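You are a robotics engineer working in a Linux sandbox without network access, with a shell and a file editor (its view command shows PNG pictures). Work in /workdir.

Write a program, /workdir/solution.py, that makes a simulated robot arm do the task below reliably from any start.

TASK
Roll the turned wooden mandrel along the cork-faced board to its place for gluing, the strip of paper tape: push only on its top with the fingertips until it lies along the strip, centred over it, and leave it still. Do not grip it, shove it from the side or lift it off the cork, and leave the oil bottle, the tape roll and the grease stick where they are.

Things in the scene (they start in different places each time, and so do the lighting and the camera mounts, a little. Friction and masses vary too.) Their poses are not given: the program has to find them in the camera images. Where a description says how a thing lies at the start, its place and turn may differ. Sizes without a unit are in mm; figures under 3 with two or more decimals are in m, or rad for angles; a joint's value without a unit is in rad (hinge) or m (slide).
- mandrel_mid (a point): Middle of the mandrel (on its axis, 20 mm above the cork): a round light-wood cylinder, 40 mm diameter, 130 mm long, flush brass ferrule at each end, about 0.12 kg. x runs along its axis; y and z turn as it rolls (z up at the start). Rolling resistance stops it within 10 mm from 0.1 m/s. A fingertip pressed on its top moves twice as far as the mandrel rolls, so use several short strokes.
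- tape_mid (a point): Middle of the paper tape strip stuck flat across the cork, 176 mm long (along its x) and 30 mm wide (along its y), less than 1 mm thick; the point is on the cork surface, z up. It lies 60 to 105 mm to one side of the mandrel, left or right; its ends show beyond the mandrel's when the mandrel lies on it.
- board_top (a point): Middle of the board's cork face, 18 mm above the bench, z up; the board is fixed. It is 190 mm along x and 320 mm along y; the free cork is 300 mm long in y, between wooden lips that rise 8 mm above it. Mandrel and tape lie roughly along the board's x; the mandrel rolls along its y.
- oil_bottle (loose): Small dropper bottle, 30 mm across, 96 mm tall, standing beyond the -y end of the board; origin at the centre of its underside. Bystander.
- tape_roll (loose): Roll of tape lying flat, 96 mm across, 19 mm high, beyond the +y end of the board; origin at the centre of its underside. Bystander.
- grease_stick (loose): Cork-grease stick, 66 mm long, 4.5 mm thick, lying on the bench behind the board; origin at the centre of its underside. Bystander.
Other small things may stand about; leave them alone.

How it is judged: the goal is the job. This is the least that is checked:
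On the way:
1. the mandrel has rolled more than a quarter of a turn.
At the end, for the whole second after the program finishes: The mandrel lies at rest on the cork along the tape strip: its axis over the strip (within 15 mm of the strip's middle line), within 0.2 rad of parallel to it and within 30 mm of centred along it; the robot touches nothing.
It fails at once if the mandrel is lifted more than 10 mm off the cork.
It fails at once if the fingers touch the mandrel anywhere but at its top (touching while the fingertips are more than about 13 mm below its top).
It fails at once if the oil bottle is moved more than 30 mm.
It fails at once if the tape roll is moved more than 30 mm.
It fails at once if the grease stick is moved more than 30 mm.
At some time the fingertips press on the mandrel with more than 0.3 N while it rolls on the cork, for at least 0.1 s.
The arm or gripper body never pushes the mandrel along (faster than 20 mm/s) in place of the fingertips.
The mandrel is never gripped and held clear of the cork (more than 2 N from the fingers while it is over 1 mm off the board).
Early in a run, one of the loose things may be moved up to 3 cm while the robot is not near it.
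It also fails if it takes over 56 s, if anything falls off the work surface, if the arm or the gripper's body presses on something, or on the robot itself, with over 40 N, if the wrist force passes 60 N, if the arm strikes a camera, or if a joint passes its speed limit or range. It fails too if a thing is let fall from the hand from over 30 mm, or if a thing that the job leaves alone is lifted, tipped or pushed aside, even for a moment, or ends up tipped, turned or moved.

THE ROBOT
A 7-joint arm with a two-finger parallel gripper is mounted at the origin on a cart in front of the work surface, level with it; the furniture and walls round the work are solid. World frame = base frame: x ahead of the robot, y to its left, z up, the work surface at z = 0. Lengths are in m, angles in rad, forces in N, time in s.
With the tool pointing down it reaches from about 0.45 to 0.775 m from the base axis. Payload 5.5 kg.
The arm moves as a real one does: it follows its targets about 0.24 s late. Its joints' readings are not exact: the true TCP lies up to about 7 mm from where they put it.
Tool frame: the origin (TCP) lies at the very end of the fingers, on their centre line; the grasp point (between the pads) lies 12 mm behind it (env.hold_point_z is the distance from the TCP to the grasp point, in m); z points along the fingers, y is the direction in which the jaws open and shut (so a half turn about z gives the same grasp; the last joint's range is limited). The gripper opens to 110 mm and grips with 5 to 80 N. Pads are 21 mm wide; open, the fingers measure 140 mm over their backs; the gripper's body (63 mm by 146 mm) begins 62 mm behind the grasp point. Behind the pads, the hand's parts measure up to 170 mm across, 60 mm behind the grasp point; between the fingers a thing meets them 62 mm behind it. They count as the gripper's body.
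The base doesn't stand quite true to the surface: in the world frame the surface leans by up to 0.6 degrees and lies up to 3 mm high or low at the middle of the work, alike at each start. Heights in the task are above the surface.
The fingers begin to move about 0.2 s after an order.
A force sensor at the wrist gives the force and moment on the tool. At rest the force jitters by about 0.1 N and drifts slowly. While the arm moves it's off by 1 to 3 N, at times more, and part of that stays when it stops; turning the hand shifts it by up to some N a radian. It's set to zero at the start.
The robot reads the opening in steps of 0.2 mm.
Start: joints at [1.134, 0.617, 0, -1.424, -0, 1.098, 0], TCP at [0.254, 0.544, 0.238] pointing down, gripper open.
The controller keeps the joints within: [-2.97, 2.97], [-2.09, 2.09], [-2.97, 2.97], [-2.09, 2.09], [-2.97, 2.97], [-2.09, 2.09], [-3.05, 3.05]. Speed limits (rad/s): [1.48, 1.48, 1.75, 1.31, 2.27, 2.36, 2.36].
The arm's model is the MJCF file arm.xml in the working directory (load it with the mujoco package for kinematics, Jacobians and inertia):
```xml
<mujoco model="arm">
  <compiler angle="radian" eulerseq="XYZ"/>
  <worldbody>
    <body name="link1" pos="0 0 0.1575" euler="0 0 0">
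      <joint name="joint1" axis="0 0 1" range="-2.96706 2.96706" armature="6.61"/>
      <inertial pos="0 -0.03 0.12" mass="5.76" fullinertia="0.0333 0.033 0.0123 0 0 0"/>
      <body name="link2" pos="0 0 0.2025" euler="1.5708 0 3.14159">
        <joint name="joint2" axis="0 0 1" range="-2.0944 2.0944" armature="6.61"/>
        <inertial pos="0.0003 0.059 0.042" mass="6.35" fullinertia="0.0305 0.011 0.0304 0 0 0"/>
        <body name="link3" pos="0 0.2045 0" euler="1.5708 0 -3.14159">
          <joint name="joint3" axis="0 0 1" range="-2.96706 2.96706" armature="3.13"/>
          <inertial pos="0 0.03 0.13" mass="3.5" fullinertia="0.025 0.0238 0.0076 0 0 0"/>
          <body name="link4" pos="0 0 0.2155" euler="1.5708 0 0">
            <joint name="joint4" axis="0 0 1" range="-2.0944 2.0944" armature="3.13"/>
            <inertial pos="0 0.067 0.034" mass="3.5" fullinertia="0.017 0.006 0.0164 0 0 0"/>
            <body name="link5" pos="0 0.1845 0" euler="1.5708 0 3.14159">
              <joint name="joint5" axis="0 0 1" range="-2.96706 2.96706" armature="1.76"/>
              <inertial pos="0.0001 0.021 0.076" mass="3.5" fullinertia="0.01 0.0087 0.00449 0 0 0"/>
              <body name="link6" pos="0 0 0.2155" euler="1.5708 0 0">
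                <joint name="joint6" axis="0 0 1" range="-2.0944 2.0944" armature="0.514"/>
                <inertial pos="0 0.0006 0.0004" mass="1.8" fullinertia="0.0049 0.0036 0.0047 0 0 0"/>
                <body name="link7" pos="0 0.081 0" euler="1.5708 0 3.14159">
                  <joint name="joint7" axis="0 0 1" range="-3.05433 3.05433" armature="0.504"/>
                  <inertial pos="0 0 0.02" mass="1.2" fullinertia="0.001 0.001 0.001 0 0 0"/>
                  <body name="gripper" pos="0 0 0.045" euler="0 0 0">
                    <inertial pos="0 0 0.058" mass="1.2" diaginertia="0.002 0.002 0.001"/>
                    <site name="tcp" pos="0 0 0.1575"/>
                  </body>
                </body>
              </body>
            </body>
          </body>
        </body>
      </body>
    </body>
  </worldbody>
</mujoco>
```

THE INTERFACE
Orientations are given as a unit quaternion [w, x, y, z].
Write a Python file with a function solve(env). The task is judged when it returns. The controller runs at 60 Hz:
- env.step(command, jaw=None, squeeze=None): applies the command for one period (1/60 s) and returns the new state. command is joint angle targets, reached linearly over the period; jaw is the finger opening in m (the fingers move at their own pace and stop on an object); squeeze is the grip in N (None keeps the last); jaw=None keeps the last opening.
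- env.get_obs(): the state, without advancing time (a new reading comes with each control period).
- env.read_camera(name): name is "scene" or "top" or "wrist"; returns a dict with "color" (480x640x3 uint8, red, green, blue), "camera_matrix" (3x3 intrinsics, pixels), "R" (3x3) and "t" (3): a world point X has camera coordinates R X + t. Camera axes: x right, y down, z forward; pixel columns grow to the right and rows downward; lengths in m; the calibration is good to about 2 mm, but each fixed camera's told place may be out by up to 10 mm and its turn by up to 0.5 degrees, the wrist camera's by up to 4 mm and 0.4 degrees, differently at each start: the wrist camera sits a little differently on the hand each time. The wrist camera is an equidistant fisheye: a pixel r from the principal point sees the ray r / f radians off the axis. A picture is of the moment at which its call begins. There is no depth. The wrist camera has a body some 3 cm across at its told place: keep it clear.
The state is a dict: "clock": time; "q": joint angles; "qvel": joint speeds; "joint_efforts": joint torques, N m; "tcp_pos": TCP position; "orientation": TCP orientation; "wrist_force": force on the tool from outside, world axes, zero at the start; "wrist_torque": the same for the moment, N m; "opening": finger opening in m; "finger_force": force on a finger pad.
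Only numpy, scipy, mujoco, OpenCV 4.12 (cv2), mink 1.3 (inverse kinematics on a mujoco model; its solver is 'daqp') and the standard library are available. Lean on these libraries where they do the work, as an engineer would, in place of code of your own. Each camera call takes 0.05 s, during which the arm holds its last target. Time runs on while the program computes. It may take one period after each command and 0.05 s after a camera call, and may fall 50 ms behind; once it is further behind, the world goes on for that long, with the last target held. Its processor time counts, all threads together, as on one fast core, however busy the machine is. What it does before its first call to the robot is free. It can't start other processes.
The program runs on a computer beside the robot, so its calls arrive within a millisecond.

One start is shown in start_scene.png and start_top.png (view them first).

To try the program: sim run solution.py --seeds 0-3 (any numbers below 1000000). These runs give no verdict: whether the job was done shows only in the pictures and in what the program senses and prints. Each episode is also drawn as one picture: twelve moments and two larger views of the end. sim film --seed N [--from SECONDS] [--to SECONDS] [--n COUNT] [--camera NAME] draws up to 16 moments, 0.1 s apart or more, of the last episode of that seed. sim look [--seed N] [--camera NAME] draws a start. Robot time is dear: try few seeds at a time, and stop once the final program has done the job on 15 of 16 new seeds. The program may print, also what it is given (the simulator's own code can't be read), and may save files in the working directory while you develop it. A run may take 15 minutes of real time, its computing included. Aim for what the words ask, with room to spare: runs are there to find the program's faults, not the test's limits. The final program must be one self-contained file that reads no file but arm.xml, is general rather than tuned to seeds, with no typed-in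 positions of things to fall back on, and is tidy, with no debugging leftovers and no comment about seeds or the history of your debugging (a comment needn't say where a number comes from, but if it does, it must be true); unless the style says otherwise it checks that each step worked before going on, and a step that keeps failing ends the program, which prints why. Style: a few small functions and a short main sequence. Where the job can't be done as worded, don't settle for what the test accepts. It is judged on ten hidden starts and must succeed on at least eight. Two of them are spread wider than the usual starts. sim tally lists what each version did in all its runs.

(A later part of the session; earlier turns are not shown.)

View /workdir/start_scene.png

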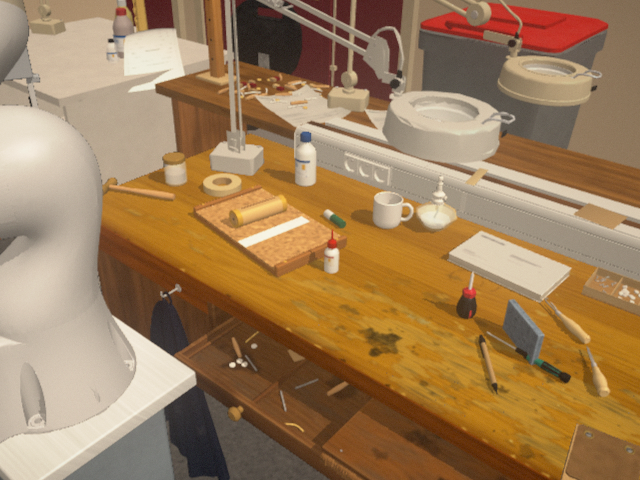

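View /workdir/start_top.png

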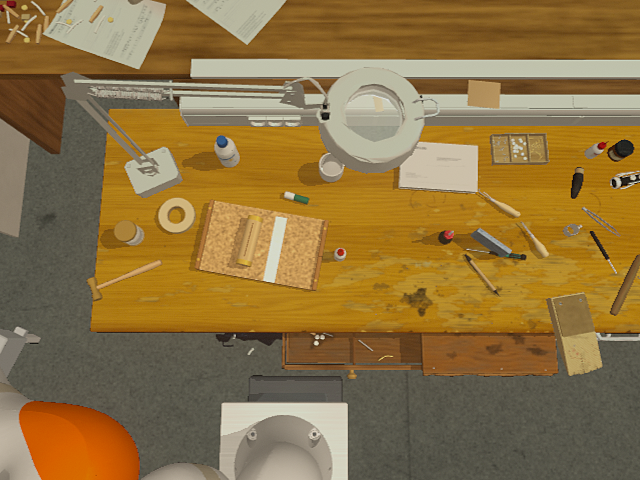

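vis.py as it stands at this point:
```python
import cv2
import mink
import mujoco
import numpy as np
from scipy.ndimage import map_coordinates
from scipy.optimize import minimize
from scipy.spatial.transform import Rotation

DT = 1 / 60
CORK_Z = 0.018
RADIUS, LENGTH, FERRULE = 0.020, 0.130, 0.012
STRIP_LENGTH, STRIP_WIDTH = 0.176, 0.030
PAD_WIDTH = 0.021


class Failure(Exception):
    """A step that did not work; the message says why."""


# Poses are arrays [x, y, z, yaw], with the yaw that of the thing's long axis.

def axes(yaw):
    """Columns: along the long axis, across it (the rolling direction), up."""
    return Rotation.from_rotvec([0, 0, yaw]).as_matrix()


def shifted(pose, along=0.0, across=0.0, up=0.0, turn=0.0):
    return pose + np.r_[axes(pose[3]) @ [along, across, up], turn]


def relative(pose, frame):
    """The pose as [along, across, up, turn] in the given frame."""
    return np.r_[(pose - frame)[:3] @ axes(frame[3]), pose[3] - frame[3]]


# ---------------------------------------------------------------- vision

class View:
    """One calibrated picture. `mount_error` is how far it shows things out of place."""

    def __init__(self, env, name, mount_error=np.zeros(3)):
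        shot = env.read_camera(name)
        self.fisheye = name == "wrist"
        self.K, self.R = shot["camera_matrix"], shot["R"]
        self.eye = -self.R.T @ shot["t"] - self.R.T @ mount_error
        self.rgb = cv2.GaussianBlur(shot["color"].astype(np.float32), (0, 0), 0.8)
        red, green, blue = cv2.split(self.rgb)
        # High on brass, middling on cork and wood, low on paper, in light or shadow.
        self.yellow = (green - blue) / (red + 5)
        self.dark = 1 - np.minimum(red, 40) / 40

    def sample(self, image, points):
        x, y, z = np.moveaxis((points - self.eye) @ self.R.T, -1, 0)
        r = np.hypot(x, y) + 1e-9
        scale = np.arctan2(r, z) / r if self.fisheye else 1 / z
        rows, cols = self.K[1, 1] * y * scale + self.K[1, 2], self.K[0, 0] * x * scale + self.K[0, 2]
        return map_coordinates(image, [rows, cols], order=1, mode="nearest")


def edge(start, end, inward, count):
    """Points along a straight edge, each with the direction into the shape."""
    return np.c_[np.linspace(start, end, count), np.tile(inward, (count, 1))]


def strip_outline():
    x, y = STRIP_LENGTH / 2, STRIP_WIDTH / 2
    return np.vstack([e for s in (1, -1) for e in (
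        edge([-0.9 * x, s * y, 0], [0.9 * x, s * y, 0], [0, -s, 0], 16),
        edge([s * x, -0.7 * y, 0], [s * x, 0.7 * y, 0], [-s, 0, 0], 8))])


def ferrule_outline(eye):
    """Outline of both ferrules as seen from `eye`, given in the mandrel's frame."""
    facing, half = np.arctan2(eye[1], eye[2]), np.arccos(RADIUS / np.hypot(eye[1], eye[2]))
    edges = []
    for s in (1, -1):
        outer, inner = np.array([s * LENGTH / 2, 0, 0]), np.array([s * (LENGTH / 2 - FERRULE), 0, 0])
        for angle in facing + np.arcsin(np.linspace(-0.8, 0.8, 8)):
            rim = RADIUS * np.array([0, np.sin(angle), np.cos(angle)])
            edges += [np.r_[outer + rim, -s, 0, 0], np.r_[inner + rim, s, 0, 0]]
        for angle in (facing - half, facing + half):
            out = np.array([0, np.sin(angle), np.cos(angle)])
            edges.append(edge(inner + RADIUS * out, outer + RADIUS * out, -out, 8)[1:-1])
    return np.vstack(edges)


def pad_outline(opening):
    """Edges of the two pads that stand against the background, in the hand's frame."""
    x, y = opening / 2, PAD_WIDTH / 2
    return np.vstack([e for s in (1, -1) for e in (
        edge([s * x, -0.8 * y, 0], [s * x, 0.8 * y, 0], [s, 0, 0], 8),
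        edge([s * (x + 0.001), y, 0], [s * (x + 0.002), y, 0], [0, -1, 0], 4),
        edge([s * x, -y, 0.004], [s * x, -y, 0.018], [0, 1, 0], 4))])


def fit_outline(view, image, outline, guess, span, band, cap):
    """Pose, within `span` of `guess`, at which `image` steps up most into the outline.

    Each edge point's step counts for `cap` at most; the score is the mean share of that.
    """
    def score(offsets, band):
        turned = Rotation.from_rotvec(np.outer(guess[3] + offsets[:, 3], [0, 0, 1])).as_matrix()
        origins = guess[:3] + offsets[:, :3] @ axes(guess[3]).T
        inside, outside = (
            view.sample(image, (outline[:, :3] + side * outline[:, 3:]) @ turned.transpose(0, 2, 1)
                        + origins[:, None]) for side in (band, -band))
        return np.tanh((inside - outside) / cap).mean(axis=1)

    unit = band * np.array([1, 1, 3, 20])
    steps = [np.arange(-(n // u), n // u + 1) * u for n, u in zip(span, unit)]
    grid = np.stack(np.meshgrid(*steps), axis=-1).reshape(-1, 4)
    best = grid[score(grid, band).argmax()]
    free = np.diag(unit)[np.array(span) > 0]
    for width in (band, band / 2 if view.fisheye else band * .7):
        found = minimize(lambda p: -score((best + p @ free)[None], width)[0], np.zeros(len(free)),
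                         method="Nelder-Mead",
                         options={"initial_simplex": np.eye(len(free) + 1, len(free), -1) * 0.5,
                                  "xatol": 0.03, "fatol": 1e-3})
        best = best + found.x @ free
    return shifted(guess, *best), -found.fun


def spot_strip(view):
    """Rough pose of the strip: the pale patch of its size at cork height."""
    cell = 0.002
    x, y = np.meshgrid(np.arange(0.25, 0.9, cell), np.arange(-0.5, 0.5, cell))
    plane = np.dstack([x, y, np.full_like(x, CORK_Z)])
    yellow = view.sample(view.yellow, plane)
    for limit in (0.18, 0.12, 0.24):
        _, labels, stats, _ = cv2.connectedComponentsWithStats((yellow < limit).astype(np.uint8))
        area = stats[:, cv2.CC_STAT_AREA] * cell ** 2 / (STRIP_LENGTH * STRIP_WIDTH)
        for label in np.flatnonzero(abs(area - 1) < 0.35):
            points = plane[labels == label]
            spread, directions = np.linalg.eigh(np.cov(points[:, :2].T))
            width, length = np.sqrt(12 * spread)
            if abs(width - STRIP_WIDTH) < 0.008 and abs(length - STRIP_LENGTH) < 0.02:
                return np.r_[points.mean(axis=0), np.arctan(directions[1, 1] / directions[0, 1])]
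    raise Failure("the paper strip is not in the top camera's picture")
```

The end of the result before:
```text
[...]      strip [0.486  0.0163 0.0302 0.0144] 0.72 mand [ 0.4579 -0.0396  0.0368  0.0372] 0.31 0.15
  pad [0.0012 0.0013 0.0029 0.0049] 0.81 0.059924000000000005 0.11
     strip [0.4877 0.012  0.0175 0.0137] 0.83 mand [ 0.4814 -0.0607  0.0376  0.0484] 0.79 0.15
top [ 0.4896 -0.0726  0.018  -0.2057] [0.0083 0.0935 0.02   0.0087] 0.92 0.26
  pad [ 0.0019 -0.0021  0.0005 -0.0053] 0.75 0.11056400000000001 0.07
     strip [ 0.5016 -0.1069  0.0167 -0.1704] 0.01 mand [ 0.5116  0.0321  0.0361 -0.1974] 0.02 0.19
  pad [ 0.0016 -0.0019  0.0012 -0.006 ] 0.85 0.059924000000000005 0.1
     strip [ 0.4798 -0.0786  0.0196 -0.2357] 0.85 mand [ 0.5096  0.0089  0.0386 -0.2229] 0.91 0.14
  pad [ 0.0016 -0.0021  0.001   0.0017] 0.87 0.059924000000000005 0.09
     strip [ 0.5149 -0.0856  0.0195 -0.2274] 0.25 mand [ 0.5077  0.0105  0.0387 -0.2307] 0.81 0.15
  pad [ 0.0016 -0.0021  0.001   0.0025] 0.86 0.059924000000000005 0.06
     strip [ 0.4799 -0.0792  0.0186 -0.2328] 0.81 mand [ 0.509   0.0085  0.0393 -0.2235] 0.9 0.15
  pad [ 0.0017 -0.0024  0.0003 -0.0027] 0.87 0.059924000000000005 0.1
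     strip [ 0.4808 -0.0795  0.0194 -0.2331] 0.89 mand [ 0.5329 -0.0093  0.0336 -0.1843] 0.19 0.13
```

```bash
cd /workdir; cat > ov.py <<'E'
from vis import *
def proj(v,P):
    x,y,z=((P-v.eye)@v.R.T).T;r=np.hypot(x,y);s=np.arctan2(r,z)/r if v.fisheye else 1/z
    return np.c_[v.K[0,0]*x*s+v.K[0,2],v.K[1,1]*y*s+v.K[1,2]]
def draw(v,items,k=2):
    im=cv2.resize(np.clip(255*(v.rgb/255)**.7,0,255).astype('u1')[...,::-1],None,fx=k,fy=k,interpolation=cv2.INTER_CUBIC)
    for o,p in items:
        for u in proj(v,o[:,:3]@axes(p[3]).T+p[:3]): cv2.circle(im,tuple(np.round((u+.5)*k-.5).astype(int).tolist()),1,(255,255,0),-1)
    return im
class E:
    def __init__(s,d): s.d=d
    def read_camera(s,n): return s.d[n]
E
cat > tv2.py <<'E'
from ov import *
import glob,pickle
np.set_printoptions(precision=4,suppress=True)
out=[]
for f,i in zip(sorted(glob.glob('d/e_*')),(4,4,2)):
    D=pickle.load(open(f,'rb'))[0];v=View(E(D[0]),'top');s=spot_strip(v);g=shifted(s,up=RADIUS)
    m,_=fit_outline(v,v.yellow,ferrule_outline(relative(np.r_[v.eye,0],g)),g,[.04,.15,0,.2],.004,.08)
    d=D[i];v=View(E(d),'wrist');o=d['obs'];h=np.r_[o['tcp_pos'],d['pose'][3]]
    po=pad_outline(o['opening']);p,sc=fit_outline(v,v.dark,po,h,[.006,.006,.006,.01],.0012,.5)
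    fo=ferrule_outline(relative(np.r_[v.eye,0],m))
    b,sc=fit_outline(v,v.yellow,fo,m,[.03,.03,.008,.05],.003,.08);print(b,sc)
    out.append(draw(v,[(po,p),(fo,b)],4)[760:1560,560:2000])
cv2.imwrite('m.png',np.vstack(out))
E
python tv2.py
```

View /workdir/m.png

```text
[ 0.4674 -0.0658  0.0364 -0.1795] 0.7965469360351562
[ 0.4825 -0.0594  0.0404  0.0481] 0.7860320806503296
[ 0.5089  0.008   0.0396 -0.233 ] 0.8075342178344727
```

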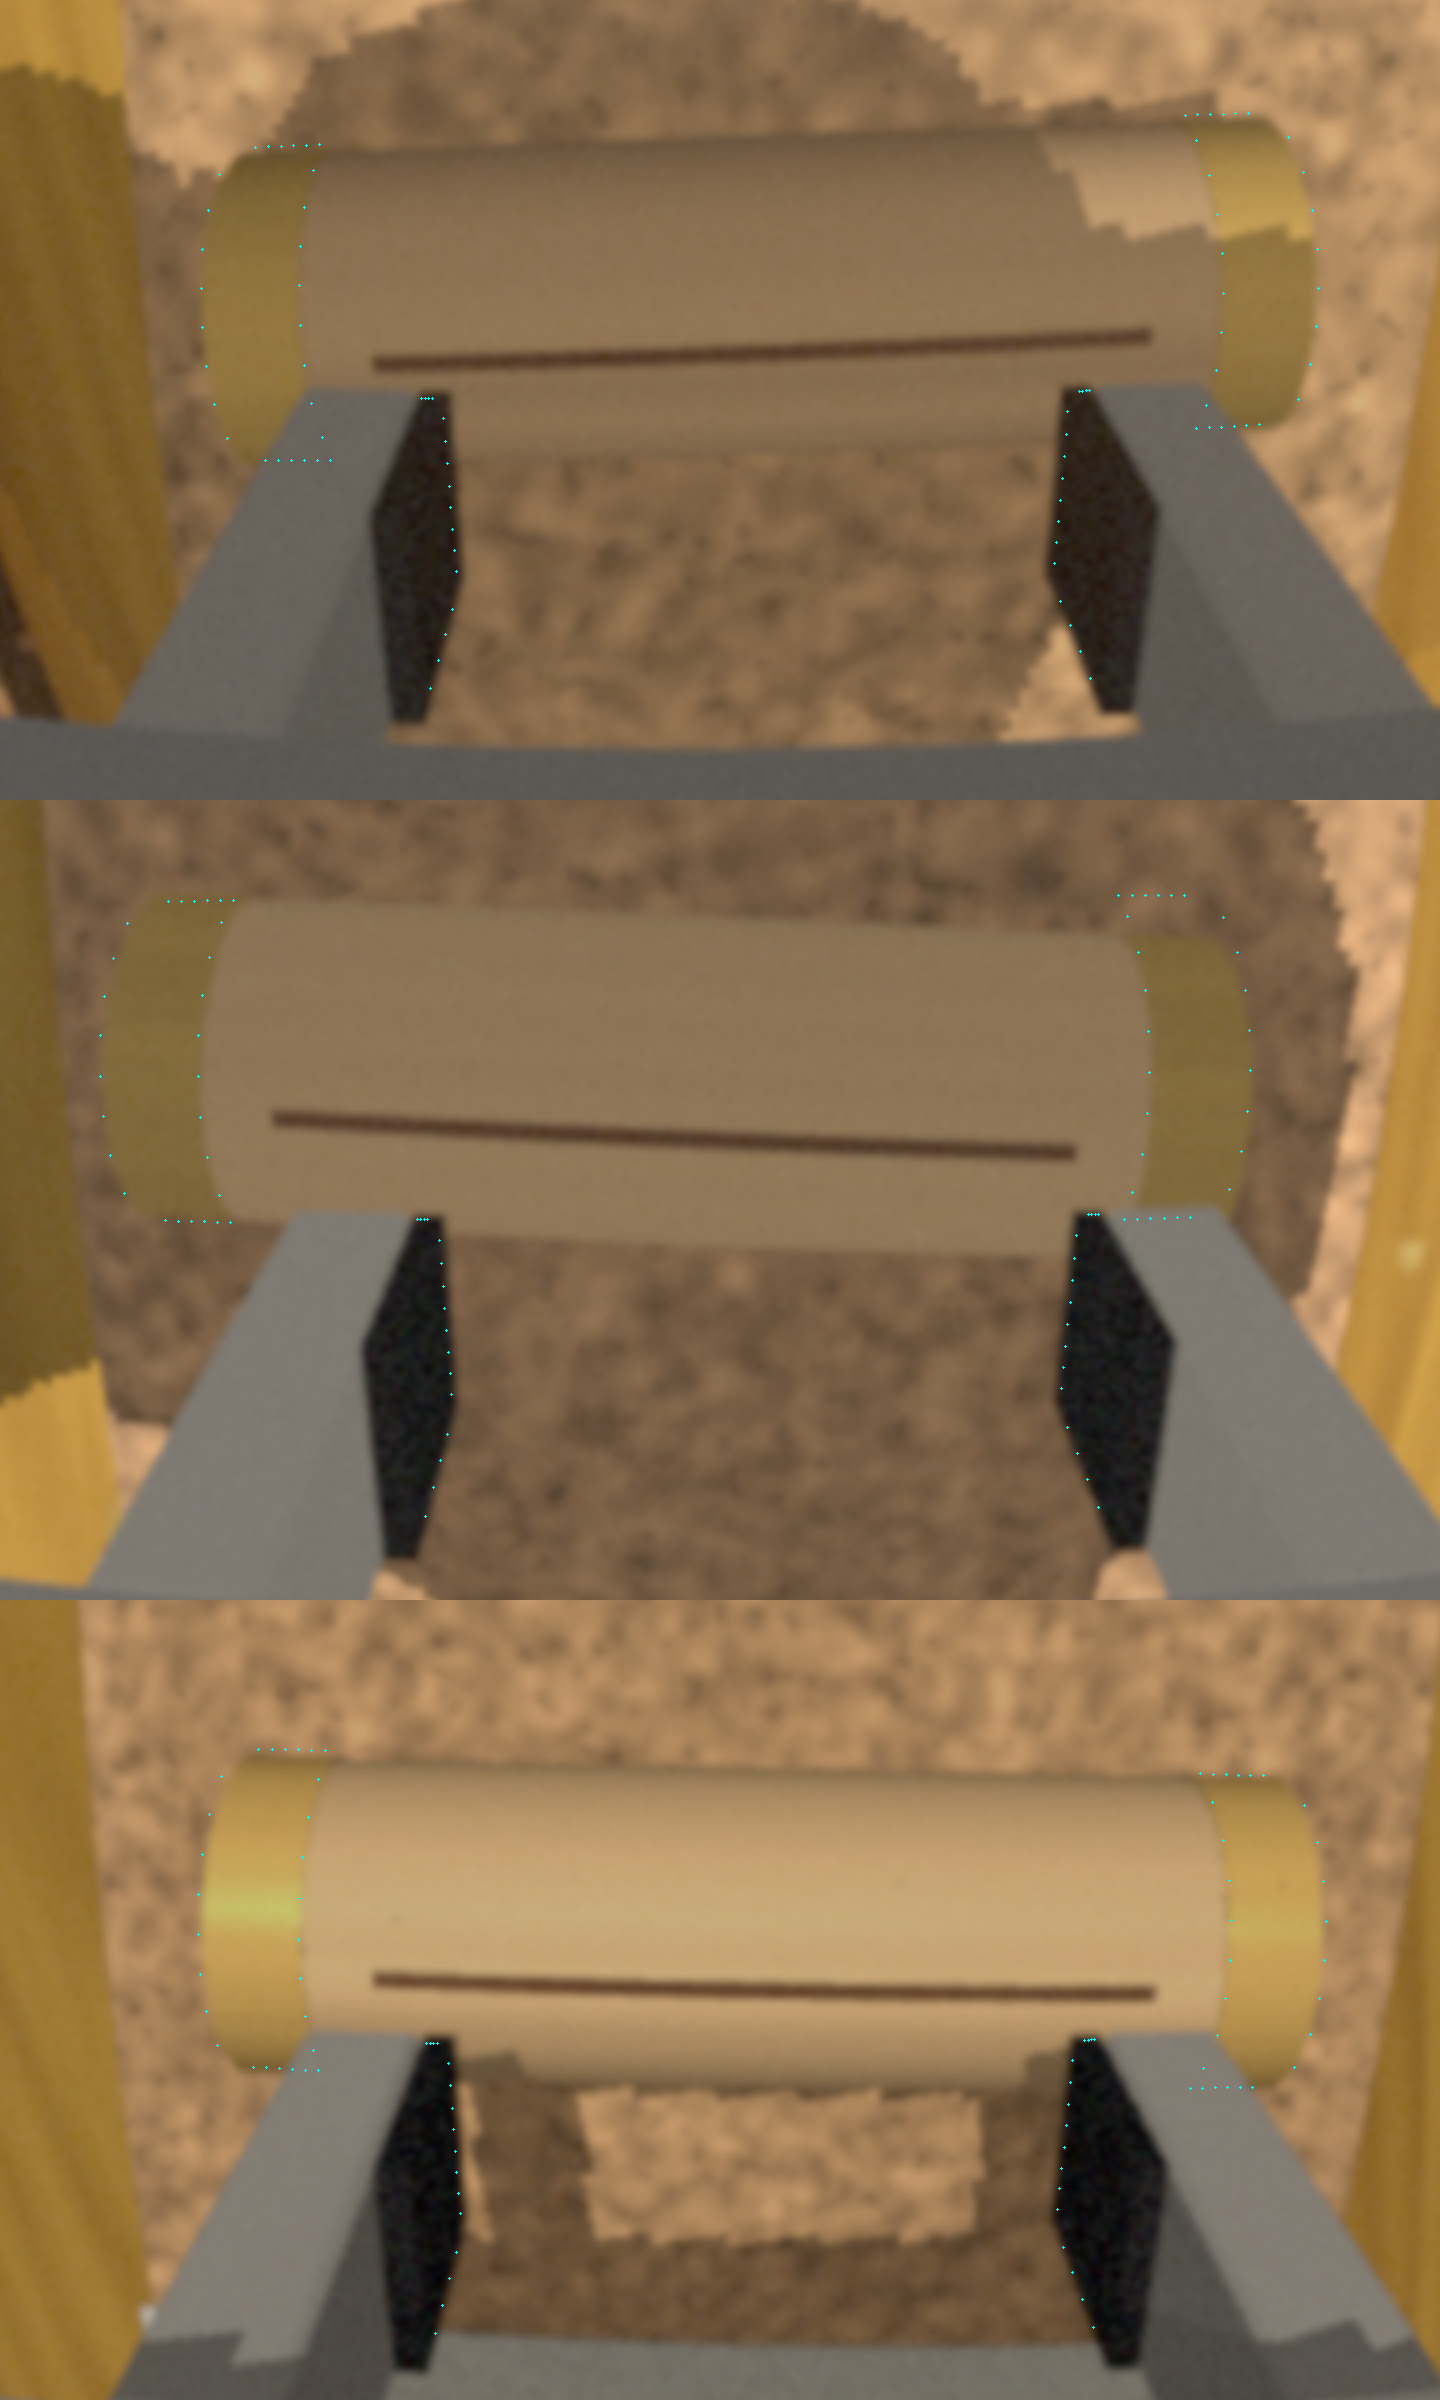

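```bash
cd /workdir; python - <<'E'
s=open('vis.py').read()
s=s.replace("self.dark = 1 - np.minimum(red, 40) / 40","self.dark = -np.log(red + green + blue + 20)")
s=s.replace("for width in (band, band / 2 if view.fisheye else band * .7):","for width in (band, band / 3):")
s+='''

def locate(name, view, image, outline, guess, span, band, cap):
    pose, score = fit_outline(view, image, outline, guess, span, band, cap)
    print(name, pose.round(4), round(score, 2))
    if score < 0.4:
        raise Failure(f"cannot make out the {name} (match {score:.2f})")
    return pose


def find_strip(view, guess):
    return locate("strip", view, -view.yellow, strip_outline(), guess, [0.03, 0.03, 0.01, 0.06], 0.003, 0.1)


def find_mandrel(view, guess, span):
    around = guess[:3] + np.mgrid[-5:6, -5:6, :1].reshape(3, -1).T * 0.008
    brass = np.maximum(view.yellow, np.percentile(view.sample(view.yellow, around), 60))
    outline = ferrule_outline(relative(np.r_[view.eye, 0], guess))
    return locate("mandrel", view, brass, outline, guess, span, 0.003 if view.fisheye else 0.0045, 0.05)


def calibrate_wrist(arm):
    """The wrist camera's mount error, in its own axes, from where it sees the pads."""
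    view, hand = View(arm.env, "wrist"), arm.measured()
    seen = locate("pads", view, view.dark, pad_outline(arm.obs["opening"]), hand,
                  [0.006, 0.006, 0.008, 0], 0.0012, 0.5)
    return view.R @ (seen - hand)[:3]


# ---------------------------------------------------------------- motion

class Arm:
    """Moves the hand pointing down; its yaw is that of the jaws, with the camera on the left."""

    def __init__(self, env):
        self.env = env
        model = mujoco.MjModel.from_xml_path("arm.xml")
        self.config = mink.Configuration(model)
        self.reach = mink.FrameTask("tcp", "site", position_cost=1.0, orientation_cost=0.5)
        self.elbow_up = mink.PostureTask(model, cost=[0, 0, 0.02, 0, 0, 0, 0])
        self.elbow_up.set_target(np.zeros(model.nq))
        self.limits = [mink.ConfigurationLimit(model)]
        self.obs = env.get_obs()
        self.config.update(self.obs["q"])
        self.target = self.measured()

    def measured(self):
        jaws = -mink.SO3(np.array(self.obs["orientation"])).as_matrix()[:, 1]
        return np.r_[self.obs["tcp_pos"], np.arctan2(jaws[1], jaws[0])]

    def step(self, pose, jaw=None):
        tool = axes(pose[3]) @ [[0, -1, 0], [-1, 0, 0], [0, 0, -1]]
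        self.reach.set_target(mink.SE3.from_rotation_and_translation(mink.SO3.from_matrix(tool), pose[:3]))
        for _ in range(2):
            speed = mink.solve_ik(self.config, [self.reach, self.elbow_up], DT, "daqp", 1e-8, limits=self.limits)
            self.config.integrate_inplace(speed, DT)
        self.target = pose
        self.obs = self.env.step(self.config.q, jaw=jaw)

    def move(self, pose, seconds, jaw=None):
        start = self.target
        for share in ease(seconds):
            self.step(start + share * (pose - start), jaw)

    def hold(self, seconds):
        """Stays put; returns the mean upward force on the hand."""
        forces = []
        for _ in range(round(seconds / DT)):
            self.step(self.target)
            forces.append(self.obs["wrist_force"][2])
        return np.mean(forces)


def ease(seconds):
    u = np.linspace(0, 1, round(seconds / DT) + 1)[1:]
    return u ** 3 * (10 - 15 * u + 6 * u ** 2)
'''
open('base.py','w').write(s)
E
cat > wrap.py <<'E'

import pickle as _pk
_solve=solve
class _Env:
    def __init__(s,e): s.e=e;s.log=[];s.shots=[]
    def get_obs(s): return s.e.get_obs()
    def read_camera(s,n):
        c=s.e.read_camera(n);s.shots.append((n,c,s.e.get_obs()));return c
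    def step(s,q,jaw=None,squeeze=None):
        o=s.e.step(q,jaw=jaw,squeeze=squeeze);s.log.append((np.array(q),o));return o
def solve(env):
    e=_Env(env)
    try:_solve(e)
    finally:
        for n in('top','scene'): e.read_camera(n)
        k=int(abs(e.shots[0][1]['t'][0])*1e6)
        _pk.dump((e.log,e.shots),open(f'd/r_{k}.pkl','wb'));print('log',k)
E
cat > m1.py <<'E'
def solve(env):
    arm=Arm(env)
    top=View(env,'top'); strip=spot_strip(top)
    m=find_mandrel(top,shifted(strip,up=RADIUS),[.035,.14,0,.2])
    mid=shifted((strip+m)/2,across=-.055);mid[2]=.14
    arm.move(np.r_[mid[:2],.22,mid[3]],2.6); arm.move(mid,.8); arm.hold(.5)
    err=calibrate_wrist(arm); v=View(env,'wrist',err)
    strip=find_strip(v,strip); m=find_mandrel(v,m,[.03,.03,.01,.06])
    for k in range(3):
        arm.move(shifted(m,across=-.024,up=RADIUS+.012),1.5 if k==0 else .7,jaw=.08); arm.hold(.5)
        m=find_mandrel(View(env,'wrist',err),m,[.01,.02,0.01,.06]); e=relative(m,strip);print('err',e.round(4))
        if k==2: break
        d=-np.sign(e[1])*.015
        arm.move(shifted(m,across=-d/2,up=RADIUS+.004),.7);arm.hold(.3);f0=arm.hold(.2)
        for i in range(200):
            arm.step(shifted(arm.target,up=-.004*DT))
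            if arm.obs['wrist_force'][2]-f0>2: break
        print('touch',arm.target,arm.measured(),i)
        arm.hold(.7)
        arm.move(shifted(arm.target,across=2*d,turn=-e[3]*k),1.3);arm.hold(.5)
        arm.move(shifted(arm.target,up=.008),.7)
        m=shifted(m,across=d)
E
cat base.py m1.py wrap.py > t.py; sim run t.py --seeds 4
cat > pl.py <<'E'
import pickle,sys,numpy as np,mujoco,matplotlib
matplotlib.use('Agg');import matplotlib.pyplot as P
E
python pl.py
```

```text
seed 4: ran (22.09 s, 0.16 s of it while the program computed)
  peaks (forces smoothed over 0.04 s; joint_speed as a share of its limit): {'wrist_N': 27.89, 'joint_speed': 0.71}
  printed:
    mandrel [ 0.4588 -0.0607  0.038  -0.1612] 0.96
    pads [ 0.4607 -0.08    0.1368 -0.1889] 0.83
    strip [ 4.850e-01 -2.000e-04  2.890e-02 -2.312e-01] 0.95
    mandrel [ 0.4661 -0.0675  0.0405 -0.1801] 0.97
    mandrel [ 0.4659 -0.0675  0.0408 -0.1778] 0.97
    err [-0.0032 -0.0699  0.0119  0.0534]
    touch [ 0.46458214 -0.07485417  0.05850715 -0.17778059] [ 0.46460537 -0.07488246  0.05944124 -0.17781979] 94
    mandrel [ 0.4688 -0.0526  0.0407 -0.1795] 0.98
    err [-0.0038 -0.0548  0.0118  0.0517]
    touch [ 0.46746733 -0.06001752  0.05848839 -0.17947883] [ 0.46749636 -0.06002412  0.05941341 -0.17947114] 92
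    mandrel [ 0.4719 -0.0385  0.0405 -0.198 ] 0.97
    err [-0.004  -0.0402  0.0116  0.0332]
    log 61704
seed 4 drawn, picture: /workdir/pics/film_12_4.png
1 run
Traceback (most recent call last):
  File "/workdir/pl.py", line 1, in <module>
    import pickle,sys,numpy as np,mujoco,matplotlib
ModuleNotFoundError: No module named 'matplotlib'
```

```bash
cd /workdir; cat > pl.py <<'E'
import pickle,sys,numpy as np,mujoco
log,shots=pickle.load(open(f'd/r_{sys.argv[1]}.pkl','rb'))
m=mujoco.MjModel.from_xml_path('arm.xml');d=mujoco.MjData(m)
a,b,n=map(float,sys.argv[2:5])
np.set_printoptions(precision=2,suppress=True,linewidth=200,floatmode='fixed')
for q,o in log[::int(n)]:
    if a<o['clock']<b:
        d.qpos[:]=q;mujoco.mj_kinematics(m,d)
        print(f"{o['clock']:.2f}",d.site_xpos[0][1:]*1e3,o['tcp_pos'][1:]*1e3,o['wrist_force'],o['wrist_torque']*10,round(o['finger_force'],2))
E
python pl.py 61704 8 18 5
```

```text
8.04 [-74.85  62.51] [-74.86  63.41] [ 0.34  0.05 -0.14] [-0.03 -0.22 -0.03] 0.0
8.12 [-74.85  62.17] [-74.85  63.08] [ 0.35 -0.20  0.15] [-0.11 -0.17 -0.09] 0.0
8.21 [-74.85  61.84] [-74.87  62.75] [ 0.50 -0.06 -0.12] [ 0.04 -0.22 -0.07] 0.0
8.29 [-74.85  61.51] [-74.85  62.42] [0.21 0.09 0.12] [-0.04 -0.23 -0.12] 0.0
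8.38 [-74.85  61.17] [-74.85  62.09] [ 0.22  0.25 -0.24] [-0.01 -0.14 -0.07] 0.0
8.46 [-74.85  60.84] [-74.84  61.76] [-0.05  0.12  0.17] [-0.02 -0.21 -0.09] 0.0
8.54 [-74.85  60.51] [-74.88  61.43] [-0.11  0.16  0.07] [-0.09 -0.19 -0.03] 0.0
8.62 [-74.85  60.17] [-74.85  61.08] [ 0.31 -0.02 -0.14] [-0.06 -0.15 -0.08] 0.0
8.71 [-74.85  59.84] [-74.85  60.76] [0.28 0.04 0.15] [-0.05 -0.16 -0.04] 0.0
8.79 [-74.85  59.51] [-74.85  60.42] [ 0.27 -0.15  0.04] [-0.06 -0.14 -0.03] 0.0
8.88 [-74.85  59.17] [-74.83  60.10] [ 0.27 -0.39 -0.16] [-0.10 -0.06  0.02] 0.0
8.96 [-74.85  58.84] [-74.85  59.76] [ 0.51 -0.12  0.26] [-0.19 -0.21 -0.04] 0.0
9.04 [-74.85  58.51] [-74.88  59.44] [-0.46 -0.12  3.55] [-0.02 -1.21 -0.05] 1.62
9.12 [-74.85  58.51] [-74.88  59.23] [-1.18 -0.14 10.30] [ 0.37 -1.73  0.16] 4.98
9.21 [-74.85  58.51] [-74.89  59.11] [-2.75  0.44 15.81] [ 0.90 -1.03  0.12] 7.64
9.29 [-74.85  58.51] [-74.88  59.03] [-4.04  0.57 19.83] [1.36 0.48 0.34] 9.78
9.38 [-74.85  58.51] [-74.90  58.98] [-4.81  0.76 22.47] [1.70 1.55 0.24] 11.0
9.46 [-74.85  58.51] [-74.89  58.96] [-5.41  0.52 23.55] [1.82 2.16 0.27] 11.7
9.54 [-74.85  58.51] [-74.89  58.94] [-5.82  0.75 24.50] [1.95 2.52 0.33] 12.08
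9.62 [-74.85  58.51] [-74.88  58.95] [-5.64  0.81 25.01] [1.96 2.66 0.36] 12.3
9.71 [-74.85  58.51] [-74.89  58.94] [-5.59  0.56 25.04] [1.95 2.76 0.43] 12.41
9.79 [-74.84  58.51] [-74.89  58.95] [-5.67  0.67 25.19] [1.97 2.83 0.37] 12.48
9.88 [-74.58  58.51] [-74.88  58.93] [-5.99  0.88 25.23] [1.69 2.87 0.39] 12.51
9.96 [-73.81  58.51] [-74.80  58.92] [-5.95  0.08 25.30] [1.33 2.96 0.30] 12.53
10.04 [-72.37  58.51] [-74.53  58.94] [-6.53  0.18 25.04] [1.12 3.23 0.22] 12.55
10.12 [-70.24  58.51] [-73.86  58.94] [-6.18  0.49 25.46] [0.96 3.60 0.16] 12.6
10.21 [-67.49  58.51] [-72.69  58.94] [-5.98  0.86 25.71] [0.88 4.15 0.30] 12.69
10.29 [-64.28  58.51] [-70.95  58.93] [-7.36  0.19 25.62] [0.78 5.08 0.22] 12.81
10.38 [-60.80  58.51] [-68.71  58.92] [-7.37  0.40 25.21] [0.55 5.78 0.06] 12.88
10.46 [-57.27  58.51] [-65.95  58.90] [-7.86  0.20 25.74] [0.32 6.59 0.00] 12.96
10.54 [-53.93  58.51] [-62.90  58.91] [-8.39  0.29 25.99] [-0.00  7.49 -0.17] 13.03
10.62 [-50.97  58.51] [-59.70  58.90] [-8.65  0.08 26.07] [-0.26  8.27 -0.25] 13.1
10.71 [-48.59  58.51] [-56.55  58.89] [-8.34  0.45 26.17] [-0.59  9.07 -0.57] 13.13
10.79 [-46.87  58.51] [-53.60  58.89] [-8.74  0.34 25.85] [-0.76  9.64 -0.65] 13.15
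10.88 [-45.84  58.51] [-51.07  58.86] [-9.37  0.84 26.08] [-0.92 10.07 -0.84] 13.15
10.96 [-45.40  58.51] [-49.02  58.85] [-8.71  1.00 26.55] [-1.05 10.33 -0.91] 13.13
11.04 [-45.33  58.51] [-47.57  58.88] [-9.56  1.33 26.42] [-1.16 10.64 -1.05] 13.11
11.12 [-45.33  58.51] [-46.62  58.87] [-9.17  0.85 26.40] [-1.17 10.65 -1.07] 13.07
11.21 [-45.33  58.51] [-46.08  58.86] [-9.28  0.99 26.04] [-1.18 10.65 -1.11] 13.0
11.29 [-45.33  58.51] [-45.74  58.87] [-9.28  1.27 26.05] [-1.08 10.76 -1.15] 12.96
11.38 [-45.33  58.51] [-45.53  58.88] [-9.47  1.19 25.95] [-1.08 10.68 -1.02] 12.93
11.46 [-45.33  58.51] [-45.45  58.86] [-9.15  1.06 25.94] [-1.13 10.72 -1.09] 12.92
11.54 [-45.33  58.51] [-45.37  58.86] [-9.47  1.21 25.74] [-1.15 10.66 -1.08] 12.91
11.62 [-45.33  58.62] [-45.34  58.87] [-9.15  1.04 25.85] [-1.08 10.58 -1.06] 12.87
11.71 [-45.33  59.24] [-45.34  58.90] [-8.22  1.11 23.60] [-0.79  9.97 -1.01] 11.81
11.79 [-45.33  60.48] [-45.31  59.03] [-4.76  0.55 14.29] [-0.59  4.82 -0.48] 7.12
11.88 [-45.33  62.15] [-45.32  59.43] [-1.03 -0.40  1.25] [-0.06  0.75 -0.06] 0.55
11.96 [-45.33  63.90] [-45.33  60.25] [ 0.16 -0.21  0.60] [-0.14 -0.10 -0.02] 0.0
12.04 [-45.33  65.35] [-45.32  61.47] [ 0.20 -0.53 -0.35] [-0.10 -0.08 -0.11] 0.0
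12.12 [-45.33  66.22] [-45.31  62.83] [ 0.09  0.16 -0.32] [-0.08 -0.10  0.00] 0.0
12.21 [-45.33  66.50] [-45.34  64.10] [-0.27  0.05 -0.06] [-0.08 -0.16 -0.04] 0.0
12.29 [-45.43  66.53] [-45.33  65.04] [ 0.07  0.05 -0.58] [-0.15 -0.20 -0.02] 0.0
12.38 [-46.90  66.83] [-45.43  65.67] [ 0.33 -0.28  0.32] [ 0.01 -0.20 -0.04] 0.0
12.46 [-50.78  67.62] [-45.84  66.16] [ 0.36  0.29 -0.10] [ 0.18 -0.18 -0.05] 0.0
12.54 [-56.73  68.84] [-47.37  66.66] [ 0.48 -0.14 -0.26] [ 0.34 -0.24  0.09] 0.0
12.62 [-63.58  70.24] [-50.37  67.41] [0.18 0.79 0.35] [ 0.36 -0.25 -0.05] 0.0
12.71 [-69.82  71.51] [-54.79  68.37] [ 0.26  0.60 -0.41] [ 0.17 -0.14  0.04] 0.0
12.79 [-74.18  72.40] [-60.05  69.47] [0.84 0.05 0.32] [ 0.03 -0.13 -0.03] 0.0
12.88 [-76.10  72.79] [-65.18  70.54] [ 0.64 -0.16  0.66] [-0.24 -0.03  0.05] 0.0
12.96 [-76.33  72.84] [-69.42  71.41] [-0.17 -0.58  0.04] [-0.31 -0.11  0.01] 0.0
13.04 [-76.33  72.84] [-72.28  72.01] [ 0.46 -0.47  0.15] [-0.26 -0.07  0.06] 0.0
13.12 [-76.33  72.84] [-74.05  72.37] [ 0.36 -0.33 -0.47] [-0.15 -0.12 -0.06] 0.0
13.21 [-76.33  72.84] [-75.07  72.58] [ 0.59  0.28 -0.10] [-0.12 -0.11 -0.07] 0.0
13.29 [-76.33  72.84] [-75.64  72.70] [ 0.20  0.54 -0.10] [-0.07 -0.01  0.02] 0.0
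13.38 [-76.33  72.84] [-75.93  72.75] [-0.13  0.32  0.12] [ 0.02 -0.14 -0.09] 0.0
13.51 [-76.33  72.84] [-76.18  72.82] [ 0.45  0.09 -0.10] [ 0.04 -0.24 -0.08] 0.0
13.59 [-75.95  72.65] [-76.25  72.80] [0.01 0.38 0.26] [-0.01 -0.12  0.05] 0.0
13.68 [-74.43  71.89] [-76.11  72.77] [-0.05  0.32  0.22] [-0.03 -0.19 -0.06] 0.0
13.76 [-71.68  70.52] [-75.63  72.48] [-0.16 -0.56  0.01] [-0.18 -0.07  0.01] 0.0
13.84 [-68.17  68.76] [-74.41  71.87] [ 0.71 -0.67  0.25] [-0.25 -0.09 -0.03] 0.0
13.93 [-64.67  67.01] [-72.35  70.84] [ 0.01 -0.31  0.31] [-0.13 -0.14 -0.00] 0.0
14.01 [-61.92  65.64] [-69.74  69.54] [-0.18  0.33  0.85] [-0.06 -0.18 -0.05] 0.0
14.09 [-60.40  64.88] [-66.95  68.14] [ 1.21  0.93 -0.27] [-0.07 -0.04 -0.03] 0.0
14.18 [-60.02  64.69] [-64.51  66.92] [0.82 0.35 0.23] [-0.06 -0.20 -0.02] 0.0
14.26 [-60.02  64.69] [-62.69  66.03] [ 0.30  0.06 -0.09] [ 0.04 -0.24 -0.04] 0.0
14.34 [-60.02  64.69] [-61.52  65.46] [-0.22 -0.24 -0.50] [ 0.04 -0.11 -0.06] 0.0
14.43 [-60.02  64.69] [-60.88  65.11] [ 0.20 -0.37  0.36] [-0.06 -0.12  0.01] 0.0
14.51 [-60.02  64.69] [-60.48  64.93] [ 0.34 -0.51  0.32] [-0.11 -0.12 -0.08] 0.0
14.59 [-60.02  64.69] [-60.30  64.82] [-0.07 -0.22  0.03] [-0.06 -0.11  0.01] 0.0
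14.68 [-60.02  64.69] [-60.16  64.77] [0.02 0.16 0.03] [-0.01 -0.13  0.00] 0.0
14.76 [-60.02  64.42] [-60.10  64.75] [ 0.26 -0.35  0.28] [-0.08 -0.09 -0.04] 0.0
14.84 [-60.02  64.09] [-60.06  64.64] [ 0.27 -0.01  0.38] [-0.06 -0.20 -0.01] 0.0
14.93 [-60.02  63.76] [-60.04  64.46] [ 0.27 -0.01 -0.03] [-0.09 -0.11  0.02] 0.0
15.01 [-60.02  63.42] [-60.04  64.24] [ 0.16 -0.20  0.08] [-0.09 -0.15  0.02] 0.0
15.09 [-60.02  63.09] [-60.02  63.93] [-0.04 -0.58 -0.02] [-0.11 -0.13 -0.03] 0.0
15.18 [-60.02  62.76] [-60.01  63.63] [ 0.27 -0.25 -0.19] [-0.13 -0.15 -0.07] 0.0
15.26 [-60.02  62.42] [-60.02  63.32] [ 0.43 -0.41  0.16] [-0.09 -0.07  0.00] 0.0
15.34 [-60.02  62.09] [-60.02  62.99] [ 0.55 -0.45  0.20] [-0.01 -0.10  0.04] 0.0
15.43 [-60.02  61.76] [-59.99  62.67] [0.13 0.06 0.26] [ 0.02 -0.17  0.00] 0.0
15.51 [-60.02  61.42] [-60.01  62.35] [ 0.14 -0.22 -0.09] [-0.14 -0.11  0.12] 0.0
15.59 [-60.02  61.09] [-60.03  62.00] [ 0.19 -0.09  0.04] [-0.05 -0.14 -0.09] 0.0
15.68 [-60.02  60.76] [-60.00  61.67] [ 0.12 -0.19  0.50] [-0.03 -0.07  0.07] 0.0
15.76 [-60.02  60.42] [-60.03  61.35] [0.41 0.02 0.21] [-0.01 -0.10  0.03] 0.0
15.84 [-60.02  60.09] [-60.02  61.02] [-0.42 -0.02  0.20] [-0.06 -0.11 -0.02] 0.0
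15.93 [-60.02  59.76] [-60.02  60.67] [ 0.29 -0.43  0.18] [-0.04 -0.11 -0.05] 0.0
16.01 [-60.02  59.42] [-60.01  60.34] [ 0.06 -0.43 -0.01] [ 0.01 -0.14  0.03] 0.0
16.09 [-60.02  59.09] [-60.02  60.03] [ 0.06 -0.23 -0.14] [-0.07 -0.16 -0.02] 0.0
16.18 [-60.02  58.76] [-60.02  59.66] [-0.22 -0.09  0.33] [-0.05 -0.09  0.01] 0.0
16.26 [-60.02  58.49] [-60.03  59.38] [-0.07 -0.12  3.70] [ 0.04 -1.06  0.04] 1.76
16.34 [-60.02  58.49] [-60.03  59.15] [-1.74  0.04  9.80] [ 0.36 -1.66  0.09] 4.95
16.43 [-60.02  58.49] [-60.05  59.05] [-3.01  0.07 14.74] [ 0.74 -1.01  0.20] 7.3
16.51 [-60.02  58.49] [-60.04  58.97] [-4.08  0.43 18.40] [1.14 0.40 0.29] 9.21
16.59 [-60.02  58.49] [-60.05  58.94] [-4.54  0.33 20.59] [1.38 1.20 0.29] 10.28
16.68 [-60.02  58.49] [-60.05  58.93] [-5.09  0.25 22.06] [1.45 1.69 0.28] 10.89
16.76 [-60.02  58.49] [-60.04  58.91] [-5.09  0.58 22.50] [1.55 1.95 0.34] 11.22
16.84 [-60.02  58.49] [-60.00  58.90] [-5.40  0.52 22.83] [1.68 2.16 0.32] 11.41
16.93 [-60.02  58.49] [-60.05  58.90] [-5.39  0.71 23.23] [1.72 2.20 0.32] 11.51
17.01 [-59.98  58.49] [-60.04  58.89] [-5.51  0.63 23.52] [1.65 2.24 0.27] 11.56
17.09 [-59.64  58.49] [-60.06  58.91] [-5.34  0.45 23.31] [1.28 2.49 0.32] 11.6
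17.18 [-58.74  58.49] [-59.92  58.89] [-5.79  0.27 23.41] [1.06 2.61 0.43] 11.63
17.26 [-57.16  58.49] [-59.60  58.89] [-5.59 -0.08 23.54] [1.02 2.96 0.60] 11.71
17.34 [-54.90  58.49] [-58.79  58.89] [-5.61  0.50 23.72] [0.90 2.86 0.95] 11.7
17.43 [-52.05  58.49] [-57.53  58.89] [-4.99 -0.15 22.23] [0.51 1.66 0.91] 11.22
17.51 [-48.77  58.49] [-55.71  58.90] [-3.84  0.42 21.76] [-0.10 -0.11  0.93] 10.66
17.59 [-45.26  58.49] [-53.34  58.88] [-3.01  0.16 20.18] [-0.47 -1.81  0.81] 10.09
17.68 [-41.75  58.49] [-50.54  58.90] [-1.29 -0.37 19.40] [-1.00 -3.27  0.69] 9.54
17.76 [-38.47  58.49] [-47.45  58.89] [-0.95 -0.29 18.95] [-1.41 -3.56  0.67] 9.29
17.84 [-35.62  58.49] [-44.22  58.87] [-2.49 -0.91 18.45] [-1.66 -3.62  0.68] 9.1
17.93 [-33.36  58.49] [-41.11  58.87] [-1.78  0.66 17.78] [-1.96 -4.00  0.59] 8.84
```

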